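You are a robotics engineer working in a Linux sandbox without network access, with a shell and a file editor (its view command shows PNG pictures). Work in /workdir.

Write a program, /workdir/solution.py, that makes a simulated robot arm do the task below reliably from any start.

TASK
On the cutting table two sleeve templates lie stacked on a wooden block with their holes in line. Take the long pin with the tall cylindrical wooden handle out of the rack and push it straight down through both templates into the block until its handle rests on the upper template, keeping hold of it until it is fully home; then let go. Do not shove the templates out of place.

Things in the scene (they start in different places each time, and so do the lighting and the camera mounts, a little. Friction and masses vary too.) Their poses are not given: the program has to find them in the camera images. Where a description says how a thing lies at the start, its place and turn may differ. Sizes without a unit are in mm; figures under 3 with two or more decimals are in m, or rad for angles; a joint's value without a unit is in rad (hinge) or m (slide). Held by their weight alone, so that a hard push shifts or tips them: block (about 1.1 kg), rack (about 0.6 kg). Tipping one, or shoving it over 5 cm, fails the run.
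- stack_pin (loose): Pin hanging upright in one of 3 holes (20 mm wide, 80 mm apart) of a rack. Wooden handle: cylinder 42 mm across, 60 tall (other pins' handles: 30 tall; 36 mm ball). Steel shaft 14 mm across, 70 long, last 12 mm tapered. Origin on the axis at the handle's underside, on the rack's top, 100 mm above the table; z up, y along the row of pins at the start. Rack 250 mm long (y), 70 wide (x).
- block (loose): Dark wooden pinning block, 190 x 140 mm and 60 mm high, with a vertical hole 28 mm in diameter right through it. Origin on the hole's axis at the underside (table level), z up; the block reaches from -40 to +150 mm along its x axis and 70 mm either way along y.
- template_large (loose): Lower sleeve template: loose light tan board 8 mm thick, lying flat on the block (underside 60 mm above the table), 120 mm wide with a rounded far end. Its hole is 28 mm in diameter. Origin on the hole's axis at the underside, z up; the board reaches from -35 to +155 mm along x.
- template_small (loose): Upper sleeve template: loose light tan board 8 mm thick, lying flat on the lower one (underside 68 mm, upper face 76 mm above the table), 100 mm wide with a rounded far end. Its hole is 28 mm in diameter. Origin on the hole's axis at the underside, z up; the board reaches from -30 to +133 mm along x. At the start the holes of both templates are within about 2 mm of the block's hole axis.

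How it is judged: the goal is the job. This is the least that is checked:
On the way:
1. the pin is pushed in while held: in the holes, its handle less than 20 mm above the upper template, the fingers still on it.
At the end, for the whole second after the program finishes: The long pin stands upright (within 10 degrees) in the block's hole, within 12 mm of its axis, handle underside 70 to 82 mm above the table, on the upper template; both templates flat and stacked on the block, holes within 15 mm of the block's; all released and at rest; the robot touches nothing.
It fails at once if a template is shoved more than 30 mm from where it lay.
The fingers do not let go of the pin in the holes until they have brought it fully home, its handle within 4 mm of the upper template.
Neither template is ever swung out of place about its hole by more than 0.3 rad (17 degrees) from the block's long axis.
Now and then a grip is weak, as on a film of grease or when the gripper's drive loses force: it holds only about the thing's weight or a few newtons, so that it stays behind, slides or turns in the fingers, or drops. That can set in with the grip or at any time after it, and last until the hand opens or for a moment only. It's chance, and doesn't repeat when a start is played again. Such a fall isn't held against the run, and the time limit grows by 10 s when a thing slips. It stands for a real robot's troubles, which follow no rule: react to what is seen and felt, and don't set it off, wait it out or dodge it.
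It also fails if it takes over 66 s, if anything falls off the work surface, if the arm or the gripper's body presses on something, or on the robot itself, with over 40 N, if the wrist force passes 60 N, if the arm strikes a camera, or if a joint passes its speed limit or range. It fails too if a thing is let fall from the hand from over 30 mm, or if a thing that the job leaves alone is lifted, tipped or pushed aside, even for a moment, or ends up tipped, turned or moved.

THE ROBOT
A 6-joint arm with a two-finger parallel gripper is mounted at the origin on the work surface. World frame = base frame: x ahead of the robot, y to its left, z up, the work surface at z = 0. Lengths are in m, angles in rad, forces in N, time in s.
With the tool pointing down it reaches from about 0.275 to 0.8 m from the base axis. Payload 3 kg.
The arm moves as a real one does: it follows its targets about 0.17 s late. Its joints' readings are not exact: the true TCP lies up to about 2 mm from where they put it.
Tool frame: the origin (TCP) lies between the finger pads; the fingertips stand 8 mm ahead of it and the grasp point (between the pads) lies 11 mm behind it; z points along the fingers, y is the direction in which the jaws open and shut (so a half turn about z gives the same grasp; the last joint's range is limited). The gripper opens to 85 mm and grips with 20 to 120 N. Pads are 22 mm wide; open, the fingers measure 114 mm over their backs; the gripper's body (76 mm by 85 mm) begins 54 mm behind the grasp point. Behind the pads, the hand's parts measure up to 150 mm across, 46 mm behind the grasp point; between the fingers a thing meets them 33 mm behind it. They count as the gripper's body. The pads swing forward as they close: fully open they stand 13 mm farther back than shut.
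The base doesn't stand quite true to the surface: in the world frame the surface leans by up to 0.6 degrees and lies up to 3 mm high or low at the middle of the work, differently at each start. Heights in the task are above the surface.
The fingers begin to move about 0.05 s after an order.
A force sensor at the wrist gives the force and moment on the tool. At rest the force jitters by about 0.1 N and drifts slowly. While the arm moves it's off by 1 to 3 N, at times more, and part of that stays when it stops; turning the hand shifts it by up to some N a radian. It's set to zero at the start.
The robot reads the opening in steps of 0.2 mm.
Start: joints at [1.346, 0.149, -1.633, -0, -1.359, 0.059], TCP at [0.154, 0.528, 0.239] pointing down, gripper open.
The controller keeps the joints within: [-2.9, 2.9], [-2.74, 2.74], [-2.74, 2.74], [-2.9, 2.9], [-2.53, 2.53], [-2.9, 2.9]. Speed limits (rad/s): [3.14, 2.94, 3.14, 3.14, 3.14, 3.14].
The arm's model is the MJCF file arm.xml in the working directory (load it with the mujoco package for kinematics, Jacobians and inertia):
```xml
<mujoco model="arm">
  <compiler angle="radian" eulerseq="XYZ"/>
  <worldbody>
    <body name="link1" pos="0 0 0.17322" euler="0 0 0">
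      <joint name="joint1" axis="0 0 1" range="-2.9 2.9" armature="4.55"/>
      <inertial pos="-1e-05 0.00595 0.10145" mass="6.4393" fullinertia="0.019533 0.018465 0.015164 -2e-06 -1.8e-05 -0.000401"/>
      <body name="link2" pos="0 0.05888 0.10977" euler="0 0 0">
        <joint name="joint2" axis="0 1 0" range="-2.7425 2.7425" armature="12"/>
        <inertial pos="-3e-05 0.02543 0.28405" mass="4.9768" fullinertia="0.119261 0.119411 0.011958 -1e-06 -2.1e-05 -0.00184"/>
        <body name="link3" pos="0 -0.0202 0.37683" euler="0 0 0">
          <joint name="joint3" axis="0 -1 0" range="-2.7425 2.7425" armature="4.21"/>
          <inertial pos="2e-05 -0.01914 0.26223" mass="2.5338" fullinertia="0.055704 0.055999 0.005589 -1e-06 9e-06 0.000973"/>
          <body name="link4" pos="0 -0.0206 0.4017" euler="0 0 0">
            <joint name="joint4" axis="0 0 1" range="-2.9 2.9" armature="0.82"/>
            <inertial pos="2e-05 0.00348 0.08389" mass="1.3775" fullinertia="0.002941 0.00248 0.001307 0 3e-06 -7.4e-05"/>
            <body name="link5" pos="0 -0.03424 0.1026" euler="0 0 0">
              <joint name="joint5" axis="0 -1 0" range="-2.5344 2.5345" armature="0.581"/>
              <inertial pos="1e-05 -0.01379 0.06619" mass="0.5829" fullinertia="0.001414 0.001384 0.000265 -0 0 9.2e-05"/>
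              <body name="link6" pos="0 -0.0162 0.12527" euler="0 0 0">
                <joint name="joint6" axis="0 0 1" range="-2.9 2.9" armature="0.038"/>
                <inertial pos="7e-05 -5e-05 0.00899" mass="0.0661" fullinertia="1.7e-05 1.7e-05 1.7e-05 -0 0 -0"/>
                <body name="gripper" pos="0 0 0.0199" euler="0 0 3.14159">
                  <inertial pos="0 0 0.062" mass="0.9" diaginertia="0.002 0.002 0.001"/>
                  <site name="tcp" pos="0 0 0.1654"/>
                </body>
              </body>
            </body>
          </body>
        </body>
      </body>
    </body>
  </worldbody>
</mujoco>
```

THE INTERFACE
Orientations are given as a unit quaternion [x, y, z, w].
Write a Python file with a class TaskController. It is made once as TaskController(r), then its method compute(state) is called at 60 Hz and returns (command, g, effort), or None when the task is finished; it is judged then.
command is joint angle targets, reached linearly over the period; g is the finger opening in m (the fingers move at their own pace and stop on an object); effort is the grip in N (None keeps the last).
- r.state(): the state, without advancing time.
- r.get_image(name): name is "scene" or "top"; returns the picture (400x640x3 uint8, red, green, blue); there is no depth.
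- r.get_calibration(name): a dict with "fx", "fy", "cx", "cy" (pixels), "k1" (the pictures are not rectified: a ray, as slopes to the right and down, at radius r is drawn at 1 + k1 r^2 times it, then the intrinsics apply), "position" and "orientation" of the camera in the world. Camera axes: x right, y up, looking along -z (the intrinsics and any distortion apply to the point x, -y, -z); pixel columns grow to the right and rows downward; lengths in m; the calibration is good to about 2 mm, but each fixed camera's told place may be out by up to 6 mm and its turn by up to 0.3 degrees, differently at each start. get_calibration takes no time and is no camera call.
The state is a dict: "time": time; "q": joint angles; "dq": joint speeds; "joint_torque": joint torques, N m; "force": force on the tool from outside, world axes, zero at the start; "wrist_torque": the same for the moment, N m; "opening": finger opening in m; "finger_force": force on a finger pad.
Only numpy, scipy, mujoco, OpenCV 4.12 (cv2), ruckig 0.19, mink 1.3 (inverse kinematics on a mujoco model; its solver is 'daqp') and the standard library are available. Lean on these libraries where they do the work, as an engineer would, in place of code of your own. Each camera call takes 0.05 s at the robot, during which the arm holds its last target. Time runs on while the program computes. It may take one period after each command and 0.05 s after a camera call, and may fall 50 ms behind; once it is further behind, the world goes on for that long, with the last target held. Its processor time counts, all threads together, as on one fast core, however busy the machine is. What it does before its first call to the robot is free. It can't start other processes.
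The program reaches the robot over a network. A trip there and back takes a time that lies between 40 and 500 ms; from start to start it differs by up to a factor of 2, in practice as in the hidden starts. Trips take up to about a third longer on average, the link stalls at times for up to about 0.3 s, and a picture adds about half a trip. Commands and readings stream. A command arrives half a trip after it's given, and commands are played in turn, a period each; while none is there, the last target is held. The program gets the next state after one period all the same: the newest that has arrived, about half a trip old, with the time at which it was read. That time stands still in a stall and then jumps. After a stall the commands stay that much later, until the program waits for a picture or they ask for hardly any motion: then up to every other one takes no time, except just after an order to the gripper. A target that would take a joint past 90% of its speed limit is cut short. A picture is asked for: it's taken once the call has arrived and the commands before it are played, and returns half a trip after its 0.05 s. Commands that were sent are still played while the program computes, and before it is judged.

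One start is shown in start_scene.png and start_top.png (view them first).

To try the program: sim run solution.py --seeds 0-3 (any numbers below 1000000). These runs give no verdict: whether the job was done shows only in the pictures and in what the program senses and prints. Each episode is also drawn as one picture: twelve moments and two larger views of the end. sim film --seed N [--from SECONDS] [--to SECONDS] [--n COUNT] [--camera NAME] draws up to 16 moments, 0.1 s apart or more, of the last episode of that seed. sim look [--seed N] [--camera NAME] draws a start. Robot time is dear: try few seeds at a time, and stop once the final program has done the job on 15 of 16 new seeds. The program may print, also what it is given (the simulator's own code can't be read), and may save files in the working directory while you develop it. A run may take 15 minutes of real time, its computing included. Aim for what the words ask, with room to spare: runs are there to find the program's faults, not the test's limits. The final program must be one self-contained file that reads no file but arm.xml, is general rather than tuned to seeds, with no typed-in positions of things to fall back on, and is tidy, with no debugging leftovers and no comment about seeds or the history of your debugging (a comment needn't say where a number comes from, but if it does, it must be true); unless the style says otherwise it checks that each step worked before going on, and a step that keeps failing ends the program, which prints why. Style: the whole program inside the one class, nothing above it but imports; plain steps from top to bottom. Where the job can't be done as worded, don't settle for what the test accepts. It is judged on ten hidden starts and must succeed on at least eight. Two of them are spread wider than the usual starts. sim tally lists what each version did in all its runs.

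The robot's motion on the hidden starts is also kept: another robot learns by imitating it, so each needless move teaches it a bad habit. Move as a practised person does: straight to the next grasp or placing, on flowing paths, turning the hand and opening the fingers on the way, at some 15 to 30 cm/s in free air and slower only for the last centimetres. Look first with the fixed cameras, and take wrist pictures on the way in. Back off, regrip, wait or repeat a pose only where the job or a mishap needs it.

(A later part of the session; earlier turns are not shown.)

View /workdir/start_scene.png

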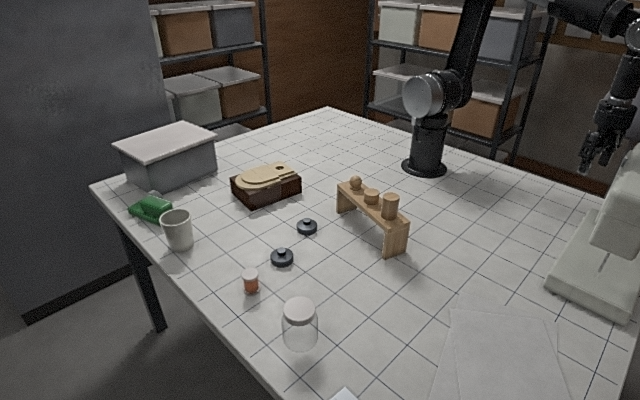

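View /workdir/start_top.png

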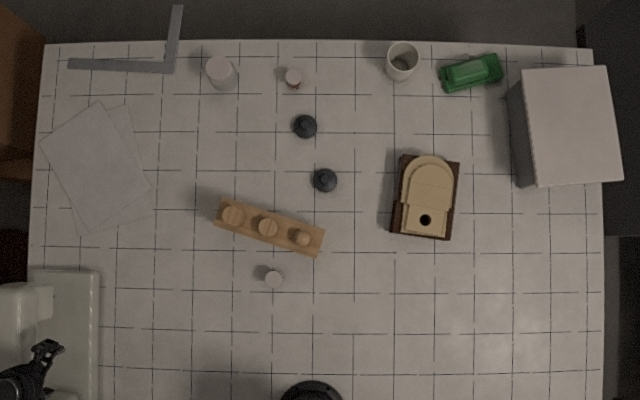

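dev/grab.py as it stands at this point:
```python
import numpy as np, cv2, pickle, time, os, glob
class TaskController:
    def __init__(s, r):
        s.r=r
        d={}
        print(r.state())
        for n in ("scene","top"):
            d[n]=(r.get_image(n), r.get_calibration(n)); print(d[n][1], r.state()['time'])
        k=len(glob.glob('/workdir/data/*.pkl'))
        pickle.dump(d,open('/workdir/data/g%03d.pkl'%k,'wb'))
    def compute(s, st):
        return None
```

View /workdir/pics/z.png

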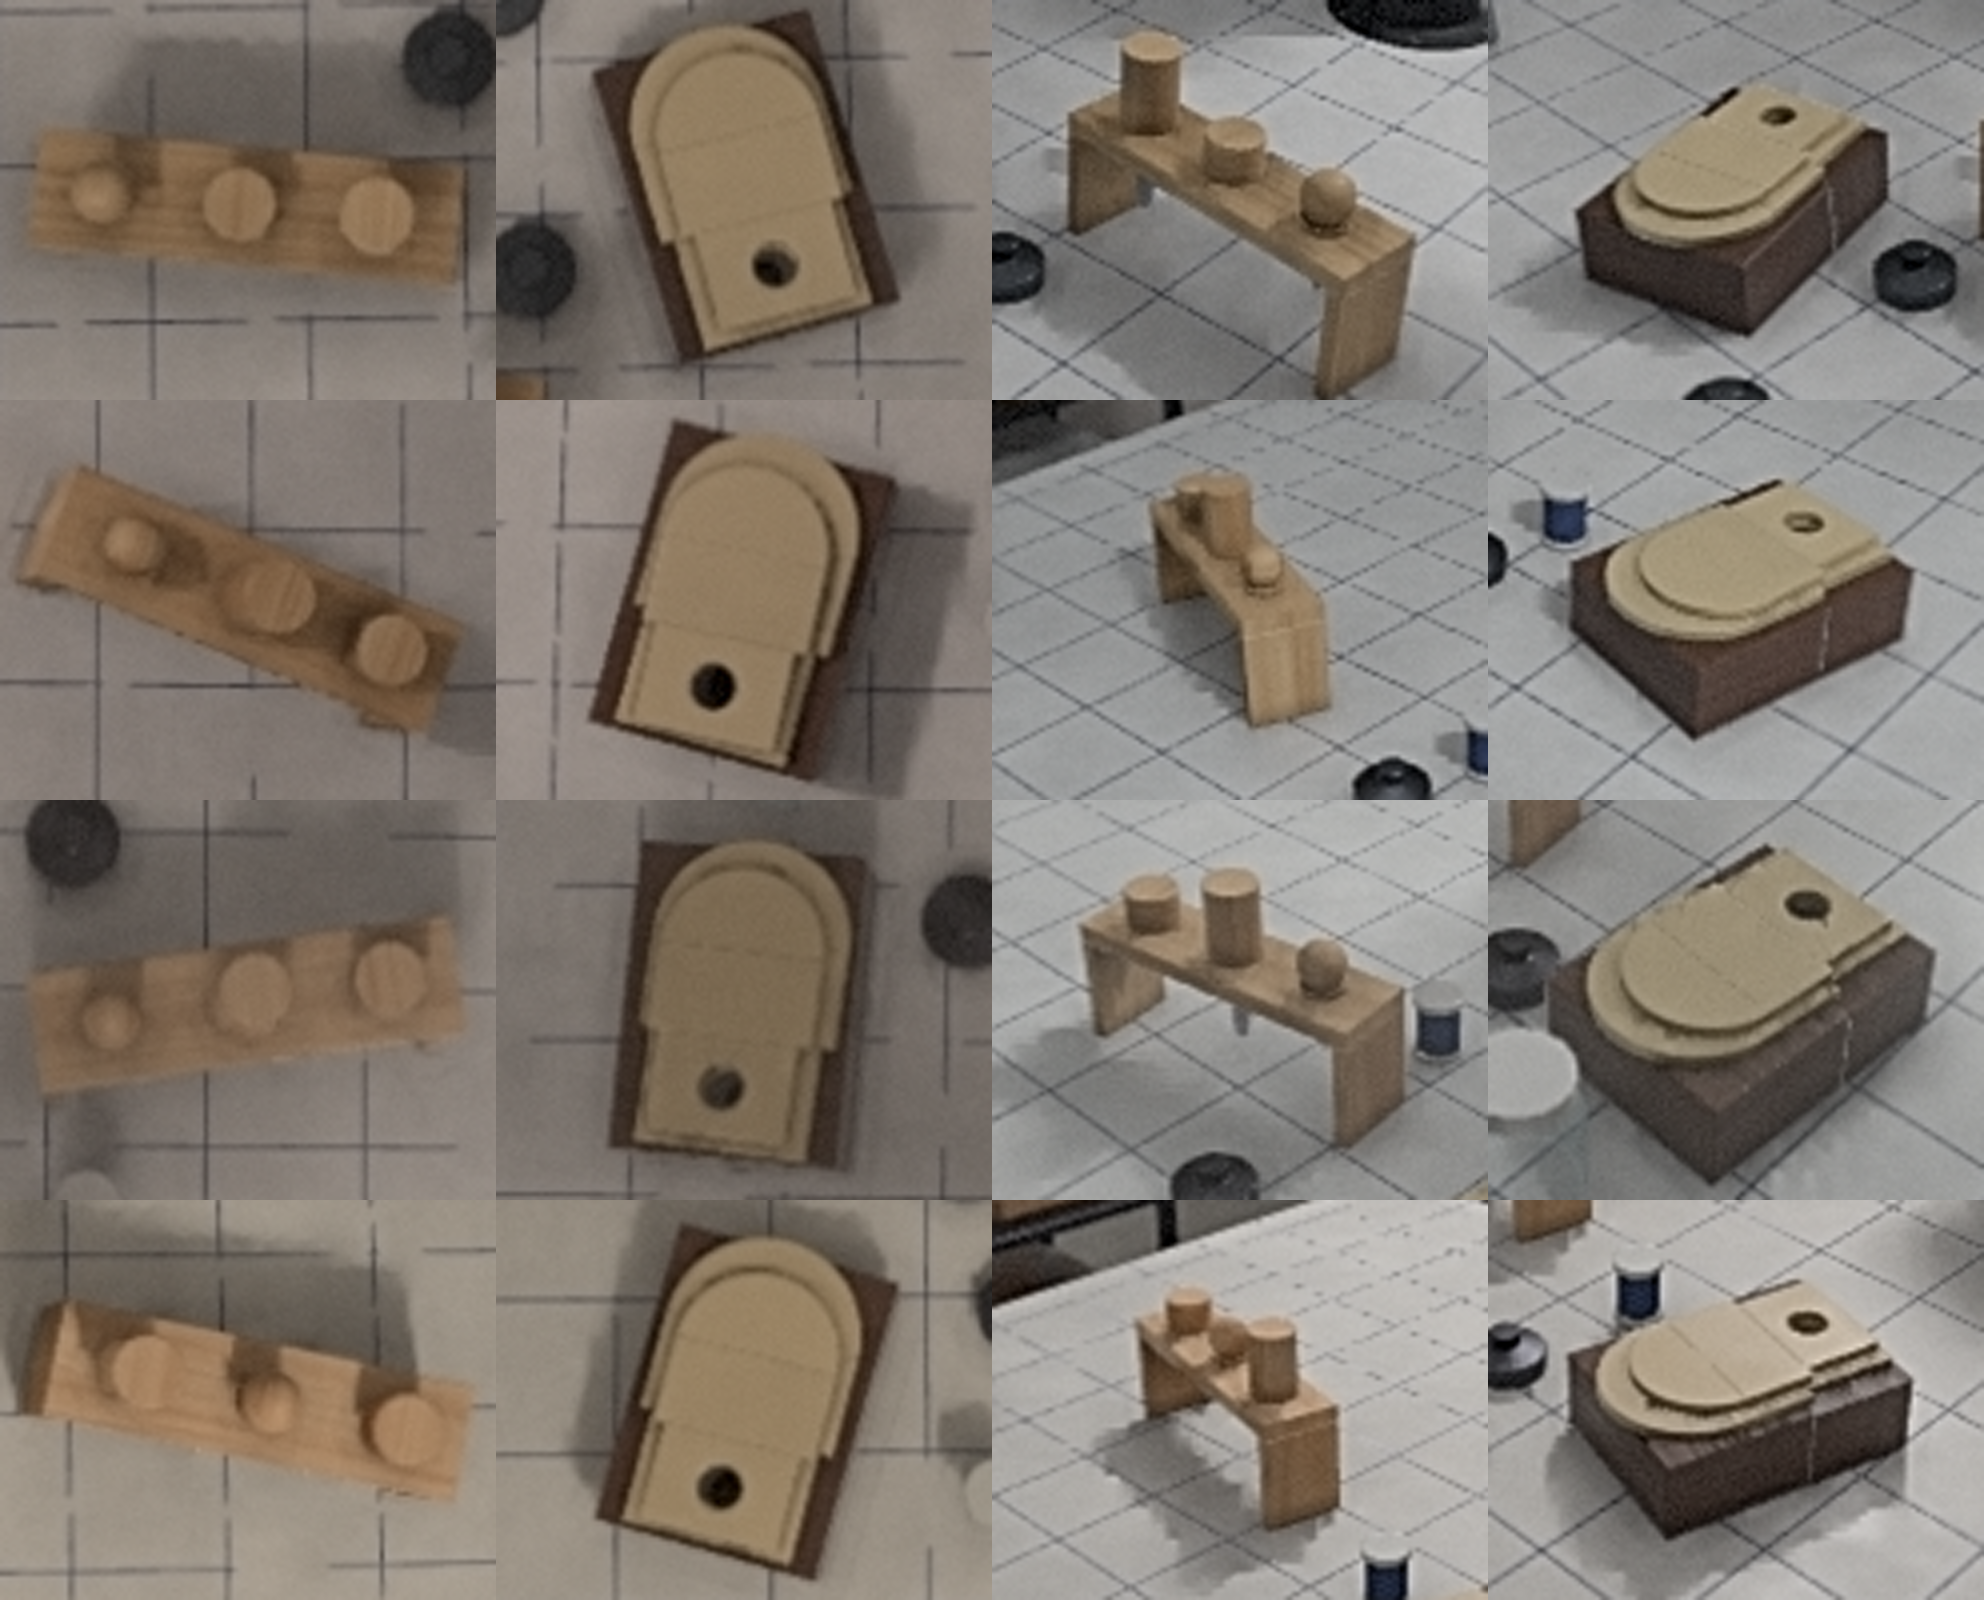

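```bash
cd /workdir; cat > dev/common.py <<'E'
import pickle,glob,cv2,numpy as np
from scipy.spatial.transform import Rotation as Rot
def load(k): return pickle.load(open('/workdir/data/g%03d.pkl'%k,'rb'))
def proj(c,P):
    p=(np.atleast_2d(P)-c['position'])@Rot.from_quat(c['orientation']).as_matrix()
    s=np.c_[p[:,0],-p[:,1]]/-p[:,2:]
    s=s*(1+c['k1']*(s**2).sum(1,keepdims=True))
    return s*[c['fx'],c['fy']]+[c['cx'],c['cy']]
E
cat > dev/zb.py <<'E'
from common import *
rows=[]
a=np.linspace(0,6.283,40)
for k in (0,2,5,8,10,11):
    d=load(k);row=[]
    for n in('top','scene'):
        im,c=d[n]
        u,v=proj(c,[0,0,0.03 if n=='scene' else 0])[0].astype(int)
        if n=='top': v=360
        z=cv2.resize(im[v-40:v+40,u-50:u+50,::-1],None,fx=5,fy=5,interpolation=cv2.INTER_CUBIC)
        z=(255*(z/255.)**.7).astype(np.uint8)
        for p in proj(c,np.c_[.08*np.cos(a),.08*np.sin(a),0*a]):
            cv2.circle(z,tuple(((p-[u-50,v-40]+.5)*5).astype(int)),1,(0,0,255),-1)
        row.append(z)
    rows.append(np.hstack(row))
cv2.imwrite('pics/z.png',np.hstack([np.vstack(rows[:3]),np.vstack(rows[3:])]))
E
python dev/zb.py
```

View /workdir/pics/z.png

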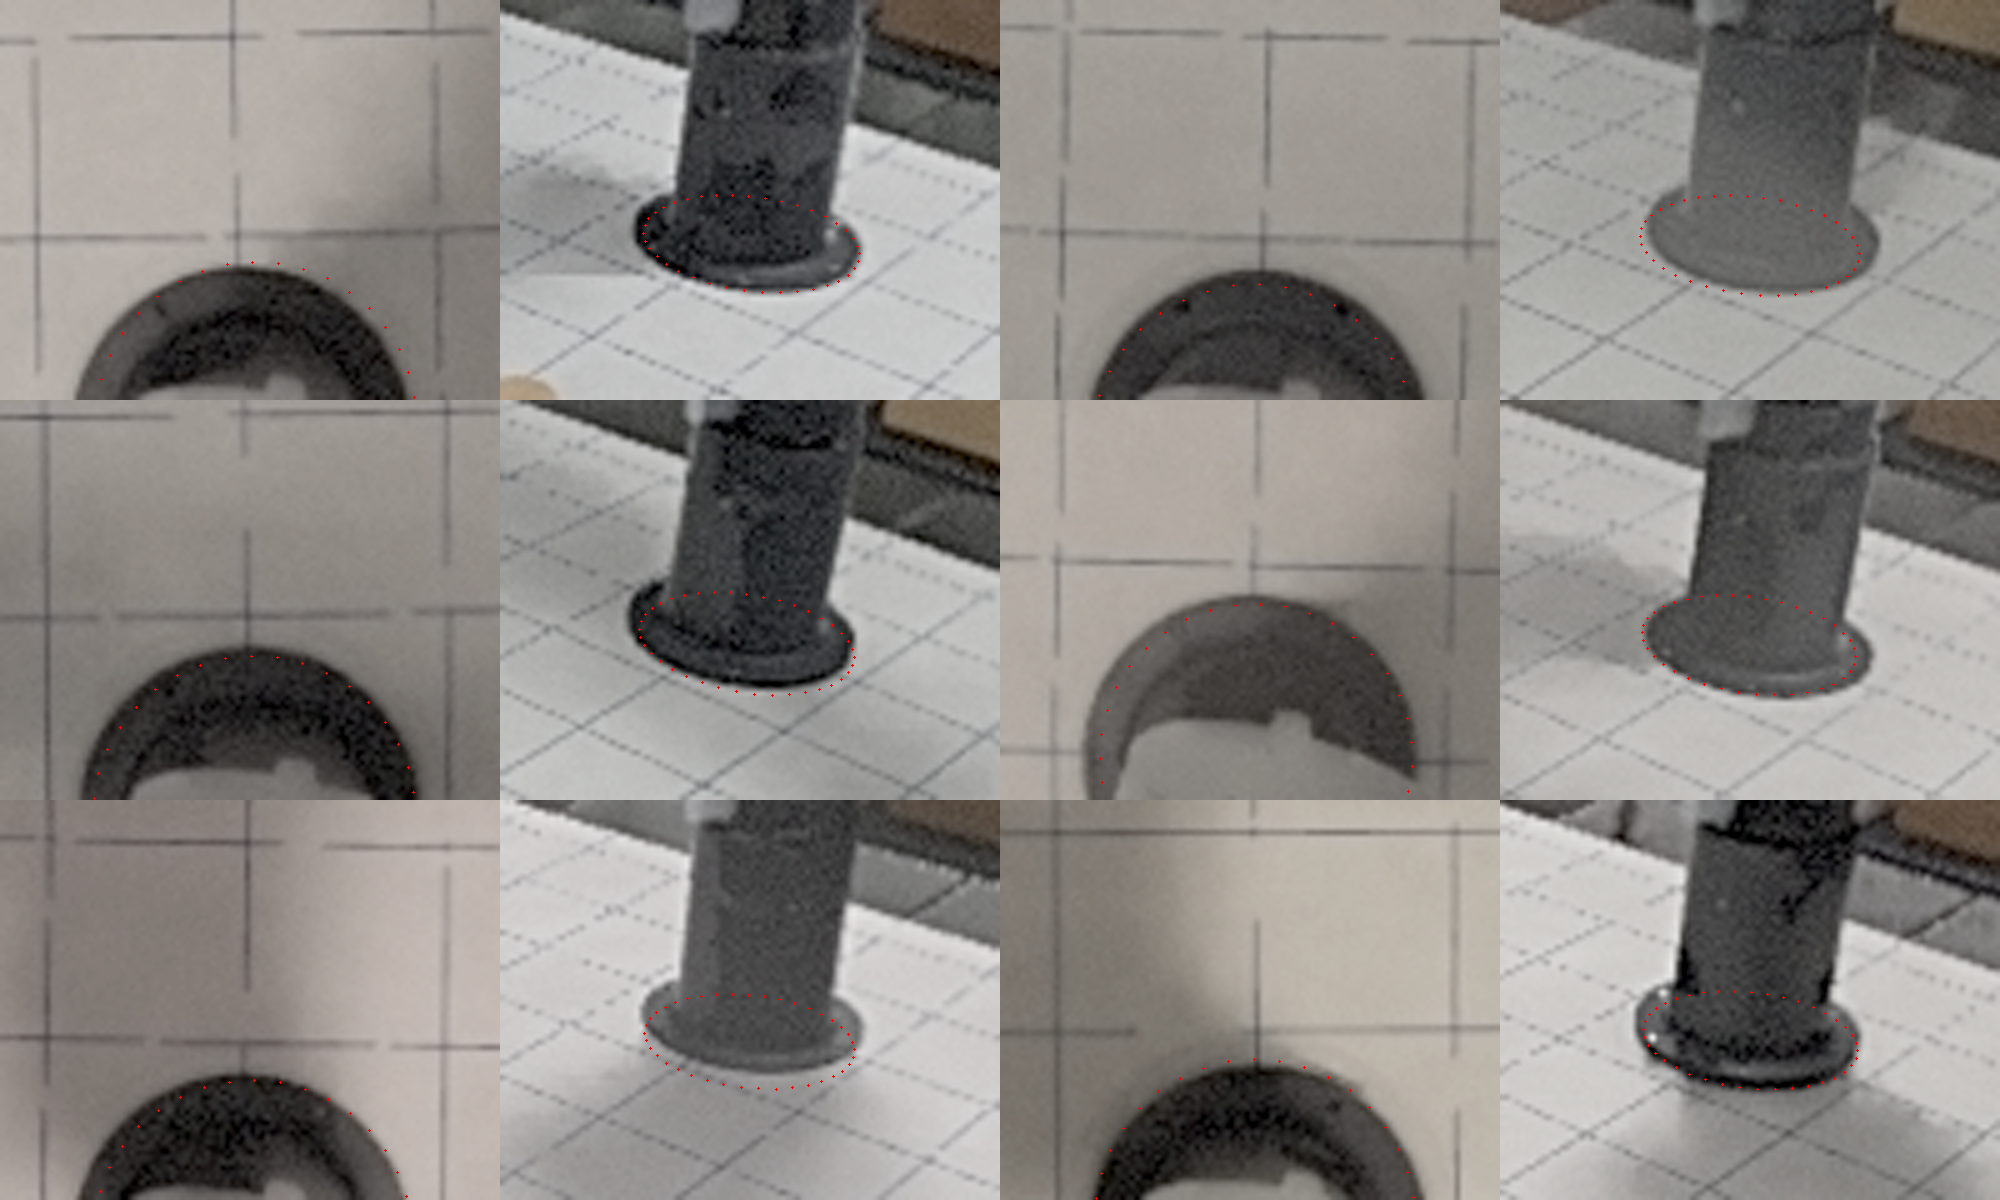

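```bash
cd /workdir; sim run dev/grab.py --seeds 12-23 >/dev/null; cat > dev/proto.py <<'E'
from common import *
from scipy.optimize import least_squares
import itertools,time
def box(x0,x1,y0,y1,z0,z1): return np.array(list(itertools.product((x0,x1),(y0,y1),(z0,z1))),float)
A=np.linspace(0,2*np.pi,48,endpoint=False)
def cyl(r,*zs,x=0,y=0): return np.vstack([np.c_[x+r*np.cos(A),y+r*np.sin(A),np.full(len(A),z)] for z in zs])
class Cam:
    def __init__(s,im,c):
        s.c=c; s.R=Rot.from_quat(c['orientation']).as_matrix(); s.p=np.array(c['position'])
        im=im.astype(np.float32)
        g=np.mgrid[.3:.7:12j,-.35:.35:20j].reshape(2,-1).T
        px=np.clip(s.proj(np.c_[g,0*g[:,0]]).astype(int),0,[639,399])
        white=np.median(im[px[:,1],px[:,0]],0)
        s.im=im/white
        s.grey=s.im.mean(2); s.warm=s.im[...,0]-s.im[...,2]; s.red=s.im[...,0]-s.im[...,1]
    def proj(s,P,e=np.zeros(6)):
        c=s.c
        p=(P-s.p-e[:3])@(Rot.from_rotvec(e[3:]).as_matrix()@s.R)
        t=np.c_[p[:,0],-p[:,1]]/-p[:,2:]
        return t*(1+c['k1']*(t**2).sum(1,keepdims=True))*[c['fx'],c['fy']]+[c['cx'],c['cy']]
    def back(s,px,z):
        c=s.c;K=np.array([[c['fx'],0,c['cx']],[0,c['fy'],c['cy']],[0,0,1]])
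        t=cv2.undistortPoints(np.float64(px).reshape(-1,1,2),K,np.array([c['k1'],0,0,0]))[:,0]
        d=np.c_[t[:,0],-t[:,1],-np.ones(len(t))]@s.R.T
        return s.p+d*((z-s.p[2])/d[:,2:])
def outline(f,solids,hide=()):
    hs=[]
    for s in list(solids)+list(hide):
        px=f(s); i=cv2.convexHull(np.float32(px),returnPoints=False)[:,0]; i=np.r_[i,i[0]]
        d=np.diff(px[i],axis=0); L=np.linalg.norm(d,axis=1)+1e-9
        hs.append((s[i],px[i],np.c_[d[:,1],-d[:,0]]/L[:,None],np.r_[0,np.cumsum(L)]))
    P=[];N=[]
    for k,(s,px,n,L) in enumerate(hs[:len(solids)]):
        t=np.arange(1,L[-1],2.); j=np.searchsorted(L,t)-1
        p=np.column_stack([np.interp(t,L,c) for c in s.T]); u=f(p); ok=np.ones(len(t),bool)
        for m,(_,px2,n2,_) in enumerate(hs):
            if m!=k: ok&=(u@n2.T-(px2[:-1]*n2).sum(1)).max(1)>1.
        P.append(p[ok]);N.append(n[j][ok])
    return np.vstack(P),np.vstack(N)
def edges(im,u,n,reach):
    s=np.arange(-reach-1,reach+1.01,.25)
    g=np.float32(u[:,None]+s[:,None]*n[:,None])
    pr=cv2.remap(cv2.GaussianBlur(im,(0,0),.7),g[...,0],g[...,1],cv2.INTER_CUBIC,borderValue=np.nan)
    d=pr[:,:-4]-pr[:,4:]; s=s[2:-2]
    ok=np.isfinite(d).all(1); d=np.nan_to_num(d)
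    k=d.argmax(1); ok&=(k>0)&(k<len(s)-1); k=np.clip(k,1,len(s)-2); r=np.arange(len(u))
    a,b,c=d[r,k-1],d[r,k],d[r,k+1]
    off=s[k]+.125*(a-c)/np.minimum(a-2*b+c,-1e-9)
    ok&=b>max(.02,.35*np.percentile(b,75))
    return u+np.clip(off,-reach-1,reach+1)[:,None]*n,ok
def coarse(top):
    m=np.uint8(cv2.GaussianBlur(top.warm/(top.grey+.1),(0,0),1)>.2)&(top.grey>.45)
    n,lab,st,_=cv2.connectedComponentsWithStats(m)
    R=[];B=[]
    for i in range(1,n):
        if st[i,4]<800: continue
        px=np.argwhere(lab==i)[:,::-1]
        for z,size,L in((.1,(.25,.07),R),(.07,(.19,.12),B)):
            P=top.back(px,z)[:,:2]; c,wh,a=cv2.minAreaRect(np.float32(P)); a=np.radians(a)+(np.pi/2 if wh[1]>wh[0] else 0)
            L.append((np.abs(np.sort(wh)[::-1]-size).sum(),np.array(c),a,i))
    e,c,a,i=min(R,key=lambda t:t[0]); rack=np.r_[c,(a%np.pi)-np.pi/2]
    e2,c,a,i=min(B,key=lambda t:t[0])
    blob=np.uint8(lab==i); cs,h=cv2.findContours(blob,cv2.RETR_CCOMP,cv2.CHAIN_APPROX_NONE)
    hole=max([k for k,hh in zip(cs,h[0]) if hh[3]>=0],key=cv2.contourArea)
    hp=top.back(cv2.minEnclosingCircle(hole)[0],.076)[0,:2]
    if (c-hp)@[np.cos(a),np.sin(a)]<0:a+=np.pi
    return rack,np.r_[hp,a],e,e2
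def place(x,name):
    if name=='base': return lambda P:P
    p=x[15:18] if name=='rack' else x[18:21]
    T=Rot.from_rotvec([x[13],x[14],0]); R=(T*Rot.from_rotvec([0,0,p[2]])).as_matrix()
    t=np.array([p[0],p[1],x[12]+x[13]*p[1]-x[14]*(p[0]-.5)])
    return lambda P:P@R.T+t
def models(D):
    rb,hb,rc,th,lt=D
    rack=[box(-.035,.035,-.125,.125,.1-th,.1),box(-.035,.035,-.125,-.125+lt,0,.1),box(-.035,.035,.125-lt,.125,0,.1)]
    pins=[cyl(.022,.1,.16,y=y) for y in(-.08,0,.08)]
    tm=np.vstack([cyl(.063,.06,.076,x=.095),box(-.038,0,-.055,.055,.06,.076)])
    return [('base',[cyl(rb,0,hb)],[cyl(rc+.004,hb,.3)],lambda c:-c.grey),('rack',rack,pins,lambda c:c.warm),
            ('block',[box(-.04,.15,-.07,.07,0,.06)],[tm],lambda c:-c.grey),('block',[cyl(.014,.076)],[],lambda c:-c.grey)]
SIG=np.r_[[.003]*3,[.0025]*3,[.003]*3,[.0025]*3,.002,.005,.005,[1]*6]
def fit(d,D,use=(0,1,2,3)):
    cams=[Cam(*d['top']),Cam(*d['scene'])]
    rack,block,e,e2=coarse(cams[0])
    x0=np.r_[np.zeros(15),rack,block]; x=x0.copy()
    for reach in(6,4,2,2):
        obs=[]
        for ci,c in enumerate(cams):
            for mi,(nm,sol,hide,ch) in enumerate(models(D)):
                if mi not in use or (mi==3 and reach>2): continue
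                pl=place(x,nm); f=lambda P:c.proj(pl(P),x[6*ci:6*ci+6])
                P,n=outline(f,sol,hide); u,ok=edges(ch(c),f(P),n,reach)
                obs.append((ci,nm,P[ok],n[ok],u[ok],mi))
        def res(x): return [((cams[ci].proj(place(x,nm)(P),x[6*ci:6*ci+6])-u)*n).sum(1) for ci,nm,P,n,u,_ in obs]
        def rr(x):
            r=np.concatenate(res(x)); k=reach/4
            return np.r_[np.sign(r)*k*np.sqrt(np.log1p((r/k)**2)),(x-x0)/SIG]
        S=least_squares(rr,x,x_scale=.003,max_nfev=8,ftol=1e-3); x=S.x
    return x,obs,res(x),cams,S,(e,e2)
if __name__=='__main__':
    np.set_printoptions(precision=2,suppress=True,linewidth=200)
    D=(.083,.01,.058,.012,.012); rows=[]
    for k in range(24):
        t=time.time();x,obs,r,cams,S,e=fit(load(k),D)
        print(k,x[:15]*1000,x[15:],np.array([np.median(q) for q in r]),np.array([np.median(abs(q)) for q in r]),np.array(e)*1000,round(time.time()-t,2))
        if k in(0,3,5,6):
            row=[]
            for ci,nm,P,n,u,mi in obs:
                if mi==3: continue
                c=cams[ci]; p=c.proj(place(x,nm)(P),x[6*ci:6*ci+6]); o=(p.mean(0)-[60,50]).astype(int)
                z=cv2.warpAffine(np.uint8(np.clip(c.im[...,::-1]*170,0,255)),np.float32([[3,0,-3*o[0]],[0,3,-3*o[1]]]),(360,300),flags=cv2.INTER_CUBIC)
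                for a,b in zip(p,u):
                    z[int(round((a[1]-o[1])*3))%300,int(round((a[0]-o[0])*3))%360]=(0,0,255); z[int(round((b[1]-o[1])*3))%300,int(round((b[0]-o[0])*3))%360]=(0,255,0)
                row.append(z)
            rows.append(np.hstack(row))
    cv2.imwrite('pics/z.png',np.vstack(rows))
    C=np.linalg.inv(S.jac.T@S.jac); print(np.sqrt(np.diag(C))*1000)
E
python dev/proto.py
```

View /workdir/pics/z.png

```text
0 [ 1.99 -3.57  2.68 -2.99 -2.26  0.08  0.44  3.    1.94  0.4  -0.22 -1.3  -3.03 -0.51  3.22] [ 0.47  0.13 -0.11  0.55 -0.14  0.27] [ 0.04 -0.08  0.37  0.29  0.11  0.12  0.18  0.37] [0.16 0.22 0.39 0.29 0.16 0.27 0.25 0.37] [0.65 2.89] 0.36
1 [-2.97 -1.35 -0.83 -1.27  2.57  0.06  3.72  1.05 -2.35  0.37 -3.44  1.12  0.12  4.2  -0.48] [ 0.53 -0.26 -0.32  0.54  0.15  5.99] [-0.03  0.04 -0.02 -0.21  0.14  0.13  0.03  0.68] [0.14 0.23 0.16 0.63 0.22 0.22 0.08 0.72] [11.69  7.29] 0.3
2 [-1.15 -0.43  3.76 -1.58  0.25  1.15  0.45  3.26 -2.13  0.51 -1.06 -3.47 -0.62 12.7   1.82] [ 0.6   0.23 -0.54  0.51 -0.32  6.15] [-0.14 -0.02  0.1   0.81 -0.08  0.28  0.04  0.24] [0.22 0.34 0.14 0.81 0.13 0.3  0.11 0.39] [8.79 5.67] 0.22
3 [-3.02 -0.46 -1.35 -0.24  2.25  1.14  3.67 -0.81  3.7  -3.06  0.48  1.21 -0.88  3.87  0.14] [ 0.45 -0.28 -0.37  0.4   0.19  6.04] [-0.04 -0.06  0.05  0.42 -0.09  0.17  0.22  0.12] [0.17 0.22 0.12 0.42 0.09 0.23 0.22 0.32] [18.36  5.7 ] 0.24
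4 [-1.15  1.64 -0.47  0.91  0.67 -1.46  0.06  0.85  2.71 -0.45  3.33  0.31  0.86  1.3  -2.5 ] [ 0.54  0.26 -0.1   0.58 -0.29  0.05] [-0.23 -0.3   0.07  0.34 -0.25 -0.04  0.12  0.3 ] [0.32 0.51 0.18 0.34 0.29 0.29 0.13 0.37] [ 9.01 10.62] 0.31
5 [-0.15 -2.12  0.79 -1.61  0.24  2.16  1.31 -0.21 -3.18  2.12 -5.18 -0.81 -1.98 -4.94  4.12] [ 0.51 -0.22  0.15  0.66  0.19  6.03] [-0.05  0.   -0.06  0.85  0.28  0.24  0.04  0.07] [0.17 0.22 0.18 0.85 0.36 0.26 0.1  0.1 ] [3.75 9.56] 0.41
6 [ 0.54  0.39  0.35  0.5   0.18  0.11  0.1   2.13  0.92  0.23 -0.68 -1.91 -1.88  0.14 -1.19] [ 0.58 -0.12  0.15  0.56  0.23  6.2 ] [-0.03  0.13 -0.06  0.4   0.15  0.14  0.08  0.16] [0.15 0.29 0.2  0.4  0.2  0.24 0.18 0.16] [7.75 8.33] 0.26
7 [-0.29  1.55  0.42  1.28 -0.11 -2.27  0.21  2.43  2.55 -0.2   1.19 -0.1  -1.68  1.01  0.62] [ 0.45 -0.26 -0.29  0.5   0.15  0.17] [-0.01 -0.18  0.2   0.91 -0.03  0.09  0.03  0.12] [0.17 0.46 0.22 0.91 0.11 0.15 0.12 0.2 ] [8.14 5.77] 0.3
8 [-1.71  0.66  1.83  0.3   1.77 -1.96  1.01 -1.55 -1.67 -0.46 -1.66  3.44 -0.29  3.17 -0.63] [ 0.56  0.28  0.37  0.41 -0.2   6.12] [-0.06  0.08  0.05  0.37 -0.07 -0.07  0.13  0.23] [0.16 0.19 0.13 0.37 0.12 0.33 0.14 0.36] [16.32  7.94] 0.29
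9 [-4.08 -1.49  1.54 -1.11  3.48  1.33  2.4  -0.79  2.83 -1.23 -0.6   0.78 -2.31 -2.41  2.86] [ 0.62  0.21  0.32  0.56 -0.15  0.16] [-0.06 -0.05  0.08  0.76  0.07 -0.02  0.17  0.46] [0.18 0.2  0.16 0.76 0.12 0.23 0.18 0.47] [12.05  8.07] 0.3
10 [-1.27 -1.5  -2.19 -1.28  1.38  0.61  1.69 -1.31  1.25 -2.   -0.44  1.66 -0.63  3.05 -1.81] [ 0.47 -0.15 -0.02  0.63  0.22  6.1 ] [-0.34 -0.3   0.15 -0.91  0.16  0.1   0.13 -1.9 ] [0.34 0.38 0.61 0.91 0.25 0.27 0.58 1.9 ] [ 4.48 19.75] 0.36
11 [ 1.92  0.64  1.09  0.13 -2.06 -1.67  0.26  2.48  1.4   1.22  0.49 -0.38 -1.33 -0.85  0.29] [ 0.4  -0.3  -0.22  0.47  0.13  6.  ] [-0.14 -0.12  0.29  0.42 -0.16  0.23  0.13  0.11] [0.32 0.3  0.38 0.42 0.2  0.23 0.17 0.11] [15.23  7.84] 0.32
12 [-1.15 -2.79  1.8  -2.63  0.48  0.43 -0.54 -1.37  0.91  0.36  2.76  1.22  0.99 -3.84 -0.5 ] [ 0.59  0.25 -0.34  0.55 -0.21  6.08] [-0.02 -0.12  0.06  0.52 -0.12  0.14  0.13  0.18] [0.18 0.26 0.39 0.52 0.12 0.22 0.16 0.18] [9.7  4.43] 0.27
13 [-4.83 -2.26 -0.37 -2.1   4.11  0.27  3.84  0.99  1.97 -1.   -0.75  1.28 -0.47  2.93  1.49] [ 0.53  0.35 -0.48  0.58 -0.09  6.14] [-0.11 -0.17  0.    0.3   0.03  0.24  0.1   0.16] [0.21 0.32 0.13 0.36 0.15 0.33 0.11 0.41] [14.33  5.42] 0.31
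14 [ 0.2  -1.69  0.88 -1.35 -0.57 -0.64 -0.2  -0.21  2.26 -0.75  1.98  1.24 -0.52 -1.14  0.1 ] [ 0.54  0.23  0.57  0.46 -0.14  0.22] [-0.15  0.14  0.11  0.47 -0.18  0.02  0.18  0.14] [0.26 0.38 0.15 0.47 0.18 0.2  0.2  0.19] [8.99 6.46] 0.28
15 [-0.5  -1.68  0.1  -1.77  0.63 -1.44  1.55  1.14  4.47 -2.33  1.15  1.62 -1.4   5.74  1.4 ] [ 0.6  -0.12  0.1   0.47  0.18  6.01] [-0.19 -0.12  0.1   0.64 -0.12  0.04  0.21  0.1 ] [0.32 0.25 0.16 0.78 0.16 0.27 0.22 0.48] [ 7.19 11.01] 0.28
16 [ 1.6  -3.21 -1.31 -2.41 -1.12 -0.46 -2.64  1.94  1.6  -0.18  1.44 -1.22 -0.75  0.1  -0.18] [ 0.44 -0.25  0.09  0.63  0.17  6.21] [-0.13 -0.21 -0.02  0.82  0.01  0.24  0.03  0.3 ] [0.19 0.3  0.26 0.82 0.11 0.35 0.12 0.3 ] [2.61 8.11] 0.28
17 [ 1.78  1.52 -1.06  1.16 -1.37 -1.03 -0.68 -1.    3.97 -1.41  1.61  1.11 -1.78 -2.89  1.24] [ 0.45  0.2   0.34  0.53 -0.19  6.19] [-0.01 -0.17 -0.02  0.45  0.08 -0.02  0.12  0.26] [0.12 0.29 0.16 0.45 0.15 0.2  0.12 0.26] [8.1 7.7] 0.28
18 [-2.14 -2.25  0.99 -1.83  2.07 -0.47 -1.21 -1.31  3.08 -1.76  2.73  1.66  0.07 -0.13  0.61] [0.52 0.21 0.16 0.62 0.79 4.57] [-0.2   0.2   0.09 -1.8  -0.17  0.03  0.04   nan] [0.29 0.27 0.38 1.8  0.17 0.22 0.04  nan] [ 1.59 67.79] 0.34
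19 [-4.02 -1.56  1.84 -1.4   3.95 -0.62  0.14  0.31 -0.65  0.95 -0.62  0.93 -0.12 -1.54 -0.34] [ 0.4   0.27  0.53  0.57 -0.27  5.96] [-0.12  0.04 -0.23 -0.43 -0.06  0.02  2.27 -0.04] [0.18 0.16 0.97 1.07 0.08 0.2  2.27 0.94] [ 8.85 14.45] 0.45
20 [-0.3   0.28  0.74  0.48 -0.11  0.83  3.   -1.85  1.46 -1.48 -1.75  1.92 -2.35 -1.16  1.8 ] [ 0.5   0.13 -0.17  0.47 -0.16  0.09] [ 0.03 -0.28  0.37  0.38 -0.01  0.07  0.07  0.15] [0.17 0.31 0.37 0.38 0.11 0.22 0.09 0.24] [8.68 9.13] 0.32
21 [-0.25  2.37  0.36  1.78  0.03 -1.66 -0.97  0.39  0.15  0.75  1.22  0.24  0.33 -0.91 -0.29] [ 0.46  0.18  0.58  0.64 -0.26 -0.1 ] [-0.17 -0.04 -0.16   nan -0.14  0.11  0.23  0.1 ] [0.37 0.3  0.76  nan 0.17 0.21 0.4  0.14] [ 6.44 10.19] 0.34
22 [-1.11  0.19 -0.44  0.08  1.15  2.26  2.37 -1.83  0.73 -0.46  0.97  0.17  0.9  -2.32 -4.19] [ 0.64 -0.17 -0.08  0.61  0.22  6.05] [-0.15 -0.3  -0.05  0.46 -0.06  0.13  0.09  0.15] [0.31 0.46 0.28 0.46 0.13 0.24 0.19 0.15] [4.99 9.38] 0.32
23 [-2.24 -3.03 -0.43 -2.52  2.11  0.67  1.25  0.61 -1.31  0.72 -2.29  0.27 -0.49 -0.23  0.92] [ 0.55 -0.14 -0.52  0.47  0.17  6.04] [-0.   -0.1  -0.02   nan  0.17  0.12 -0.14 -0.3 ] [0.16 0.4  0.38  nan 0.2  0.16 0.15 0.57] [ 4.29 27.27] 0.31
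[2.23 2.2  2.48 1.82 1.71 2.07 2.22 2.32 2.32 2.1  1.73 1.72 1.44 4.12 4.62 1.39 1.78 4.19 1.24 1.34 9.09]
numpy/_core/fromnumeric.py:3860: RuntimeWarning: Mean of empty slice.
  return _methods._mean(a, axis=axis, dtype=dtype,
numpy/_core/_methods.py:144: RuntimeWarning: invalid value encountered in scalar divide
  ret = ret.dtype.type(ret / rcount)
```

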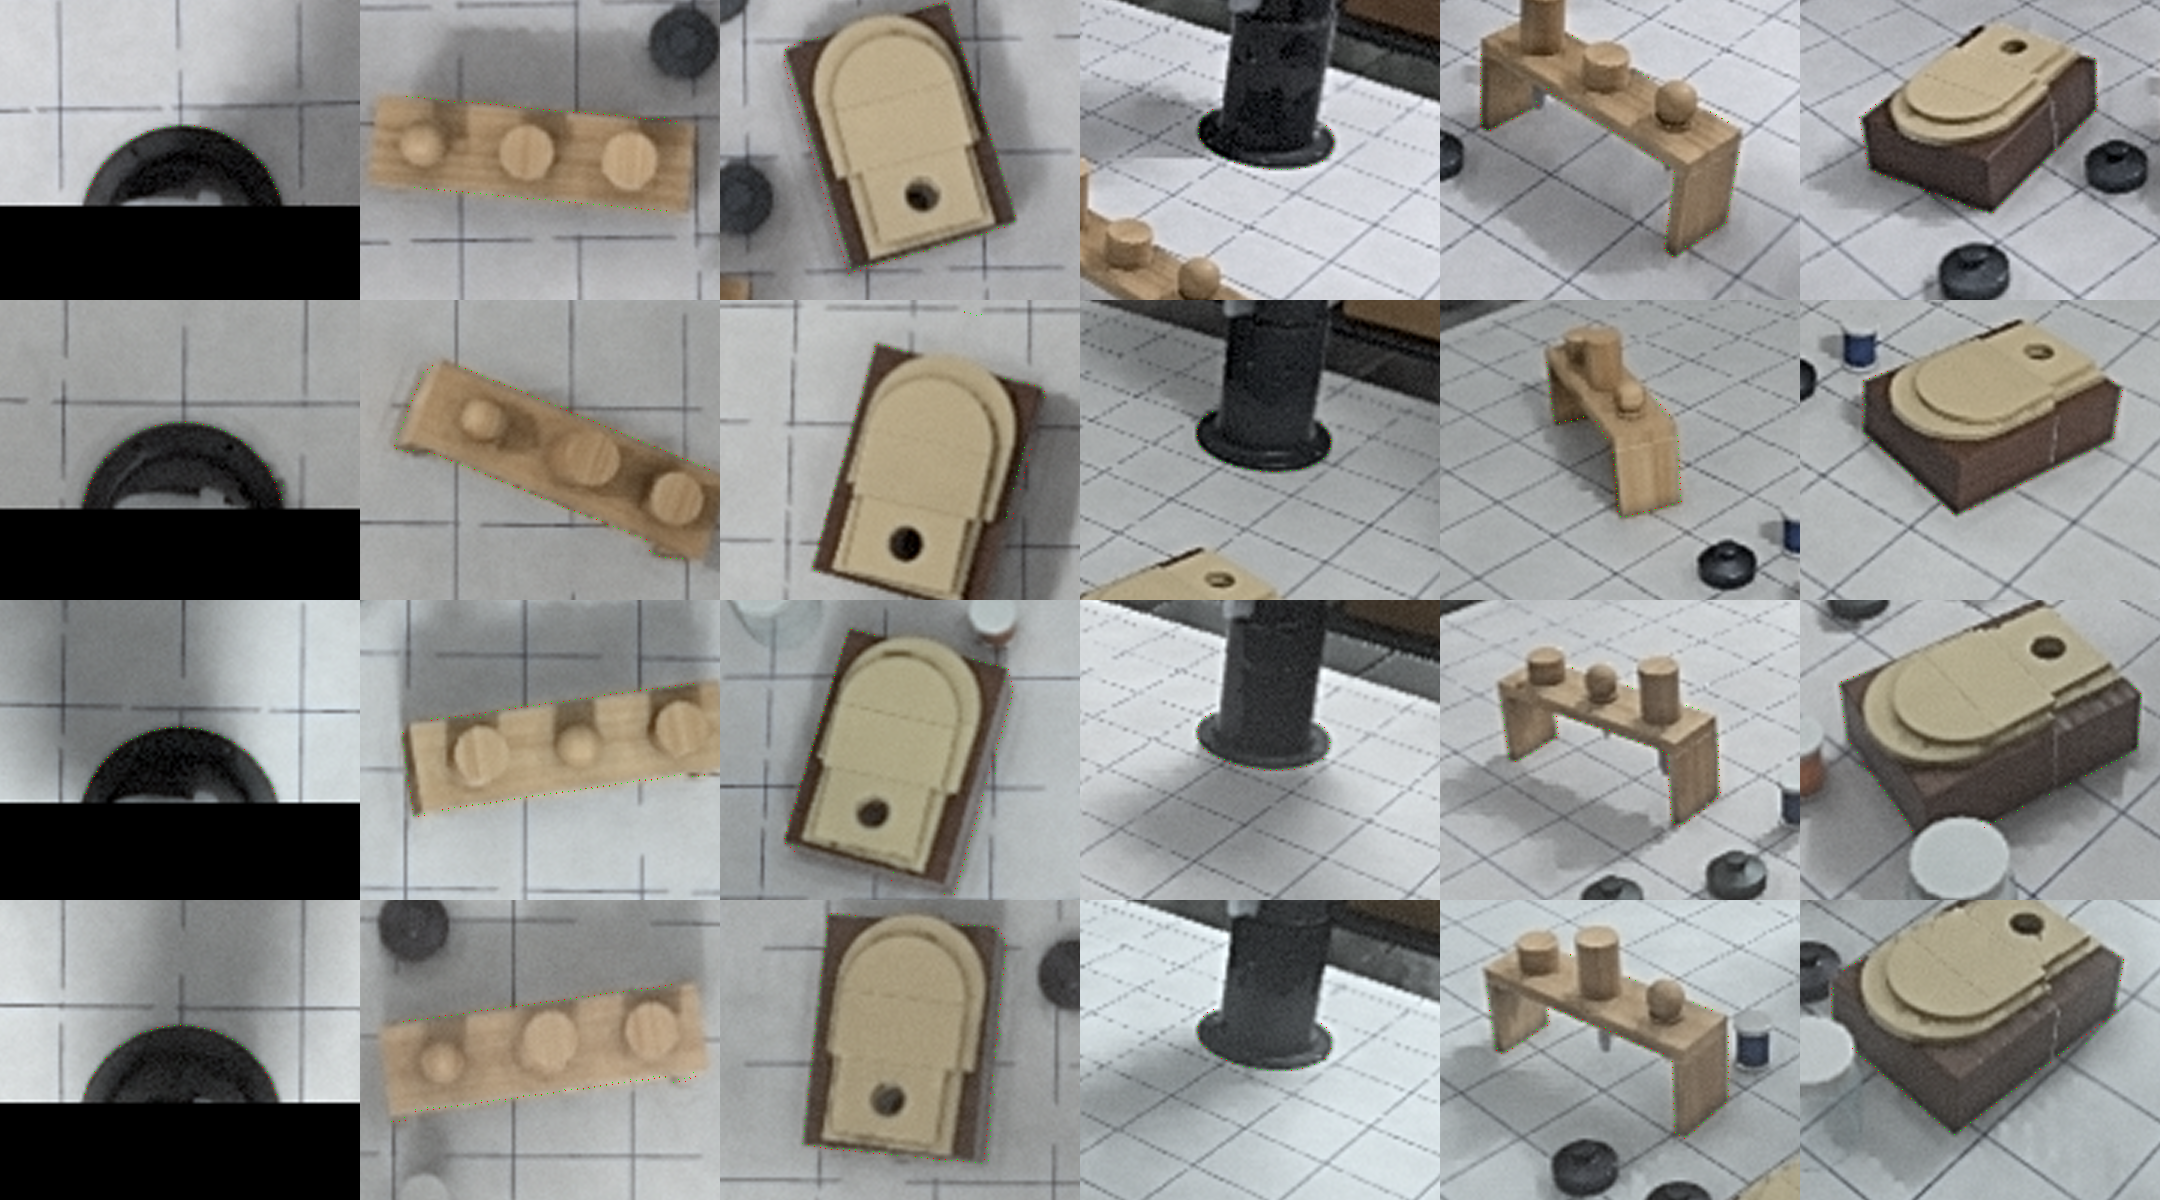

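```bash
cd /workdir; cat > dev/ch.py <<'E'
from proto import *
rows=[]
for k in(10,18,19,21,23):
    c=Cam(*load(k)['top']); s=np.s_[40:280,140:520]
    g=cv2.GaussianBlur(c.im,(0,0),1); S=g.mean(2)+.05
    f=lambda a:cv2.cvtColor(np.uint8(np.clip(a[s]*255,0,255)),cv2.COLOR_GRAY2BGR)
    rows.append(np.hstack([np.uint8(np.clip(c.im[s][...,::-1]*170,0,255)),f((g[...,0]-g[...,2])/S*1.2),f((g[...,0]-g[...,1])/S*2.5),f((g[...,1]-g[...,2])*3)]))
cv2.imwrite('pics/z.png',np.vstack(rows))
E
python dev/ch.py
```

View /workdir/pics/z.png

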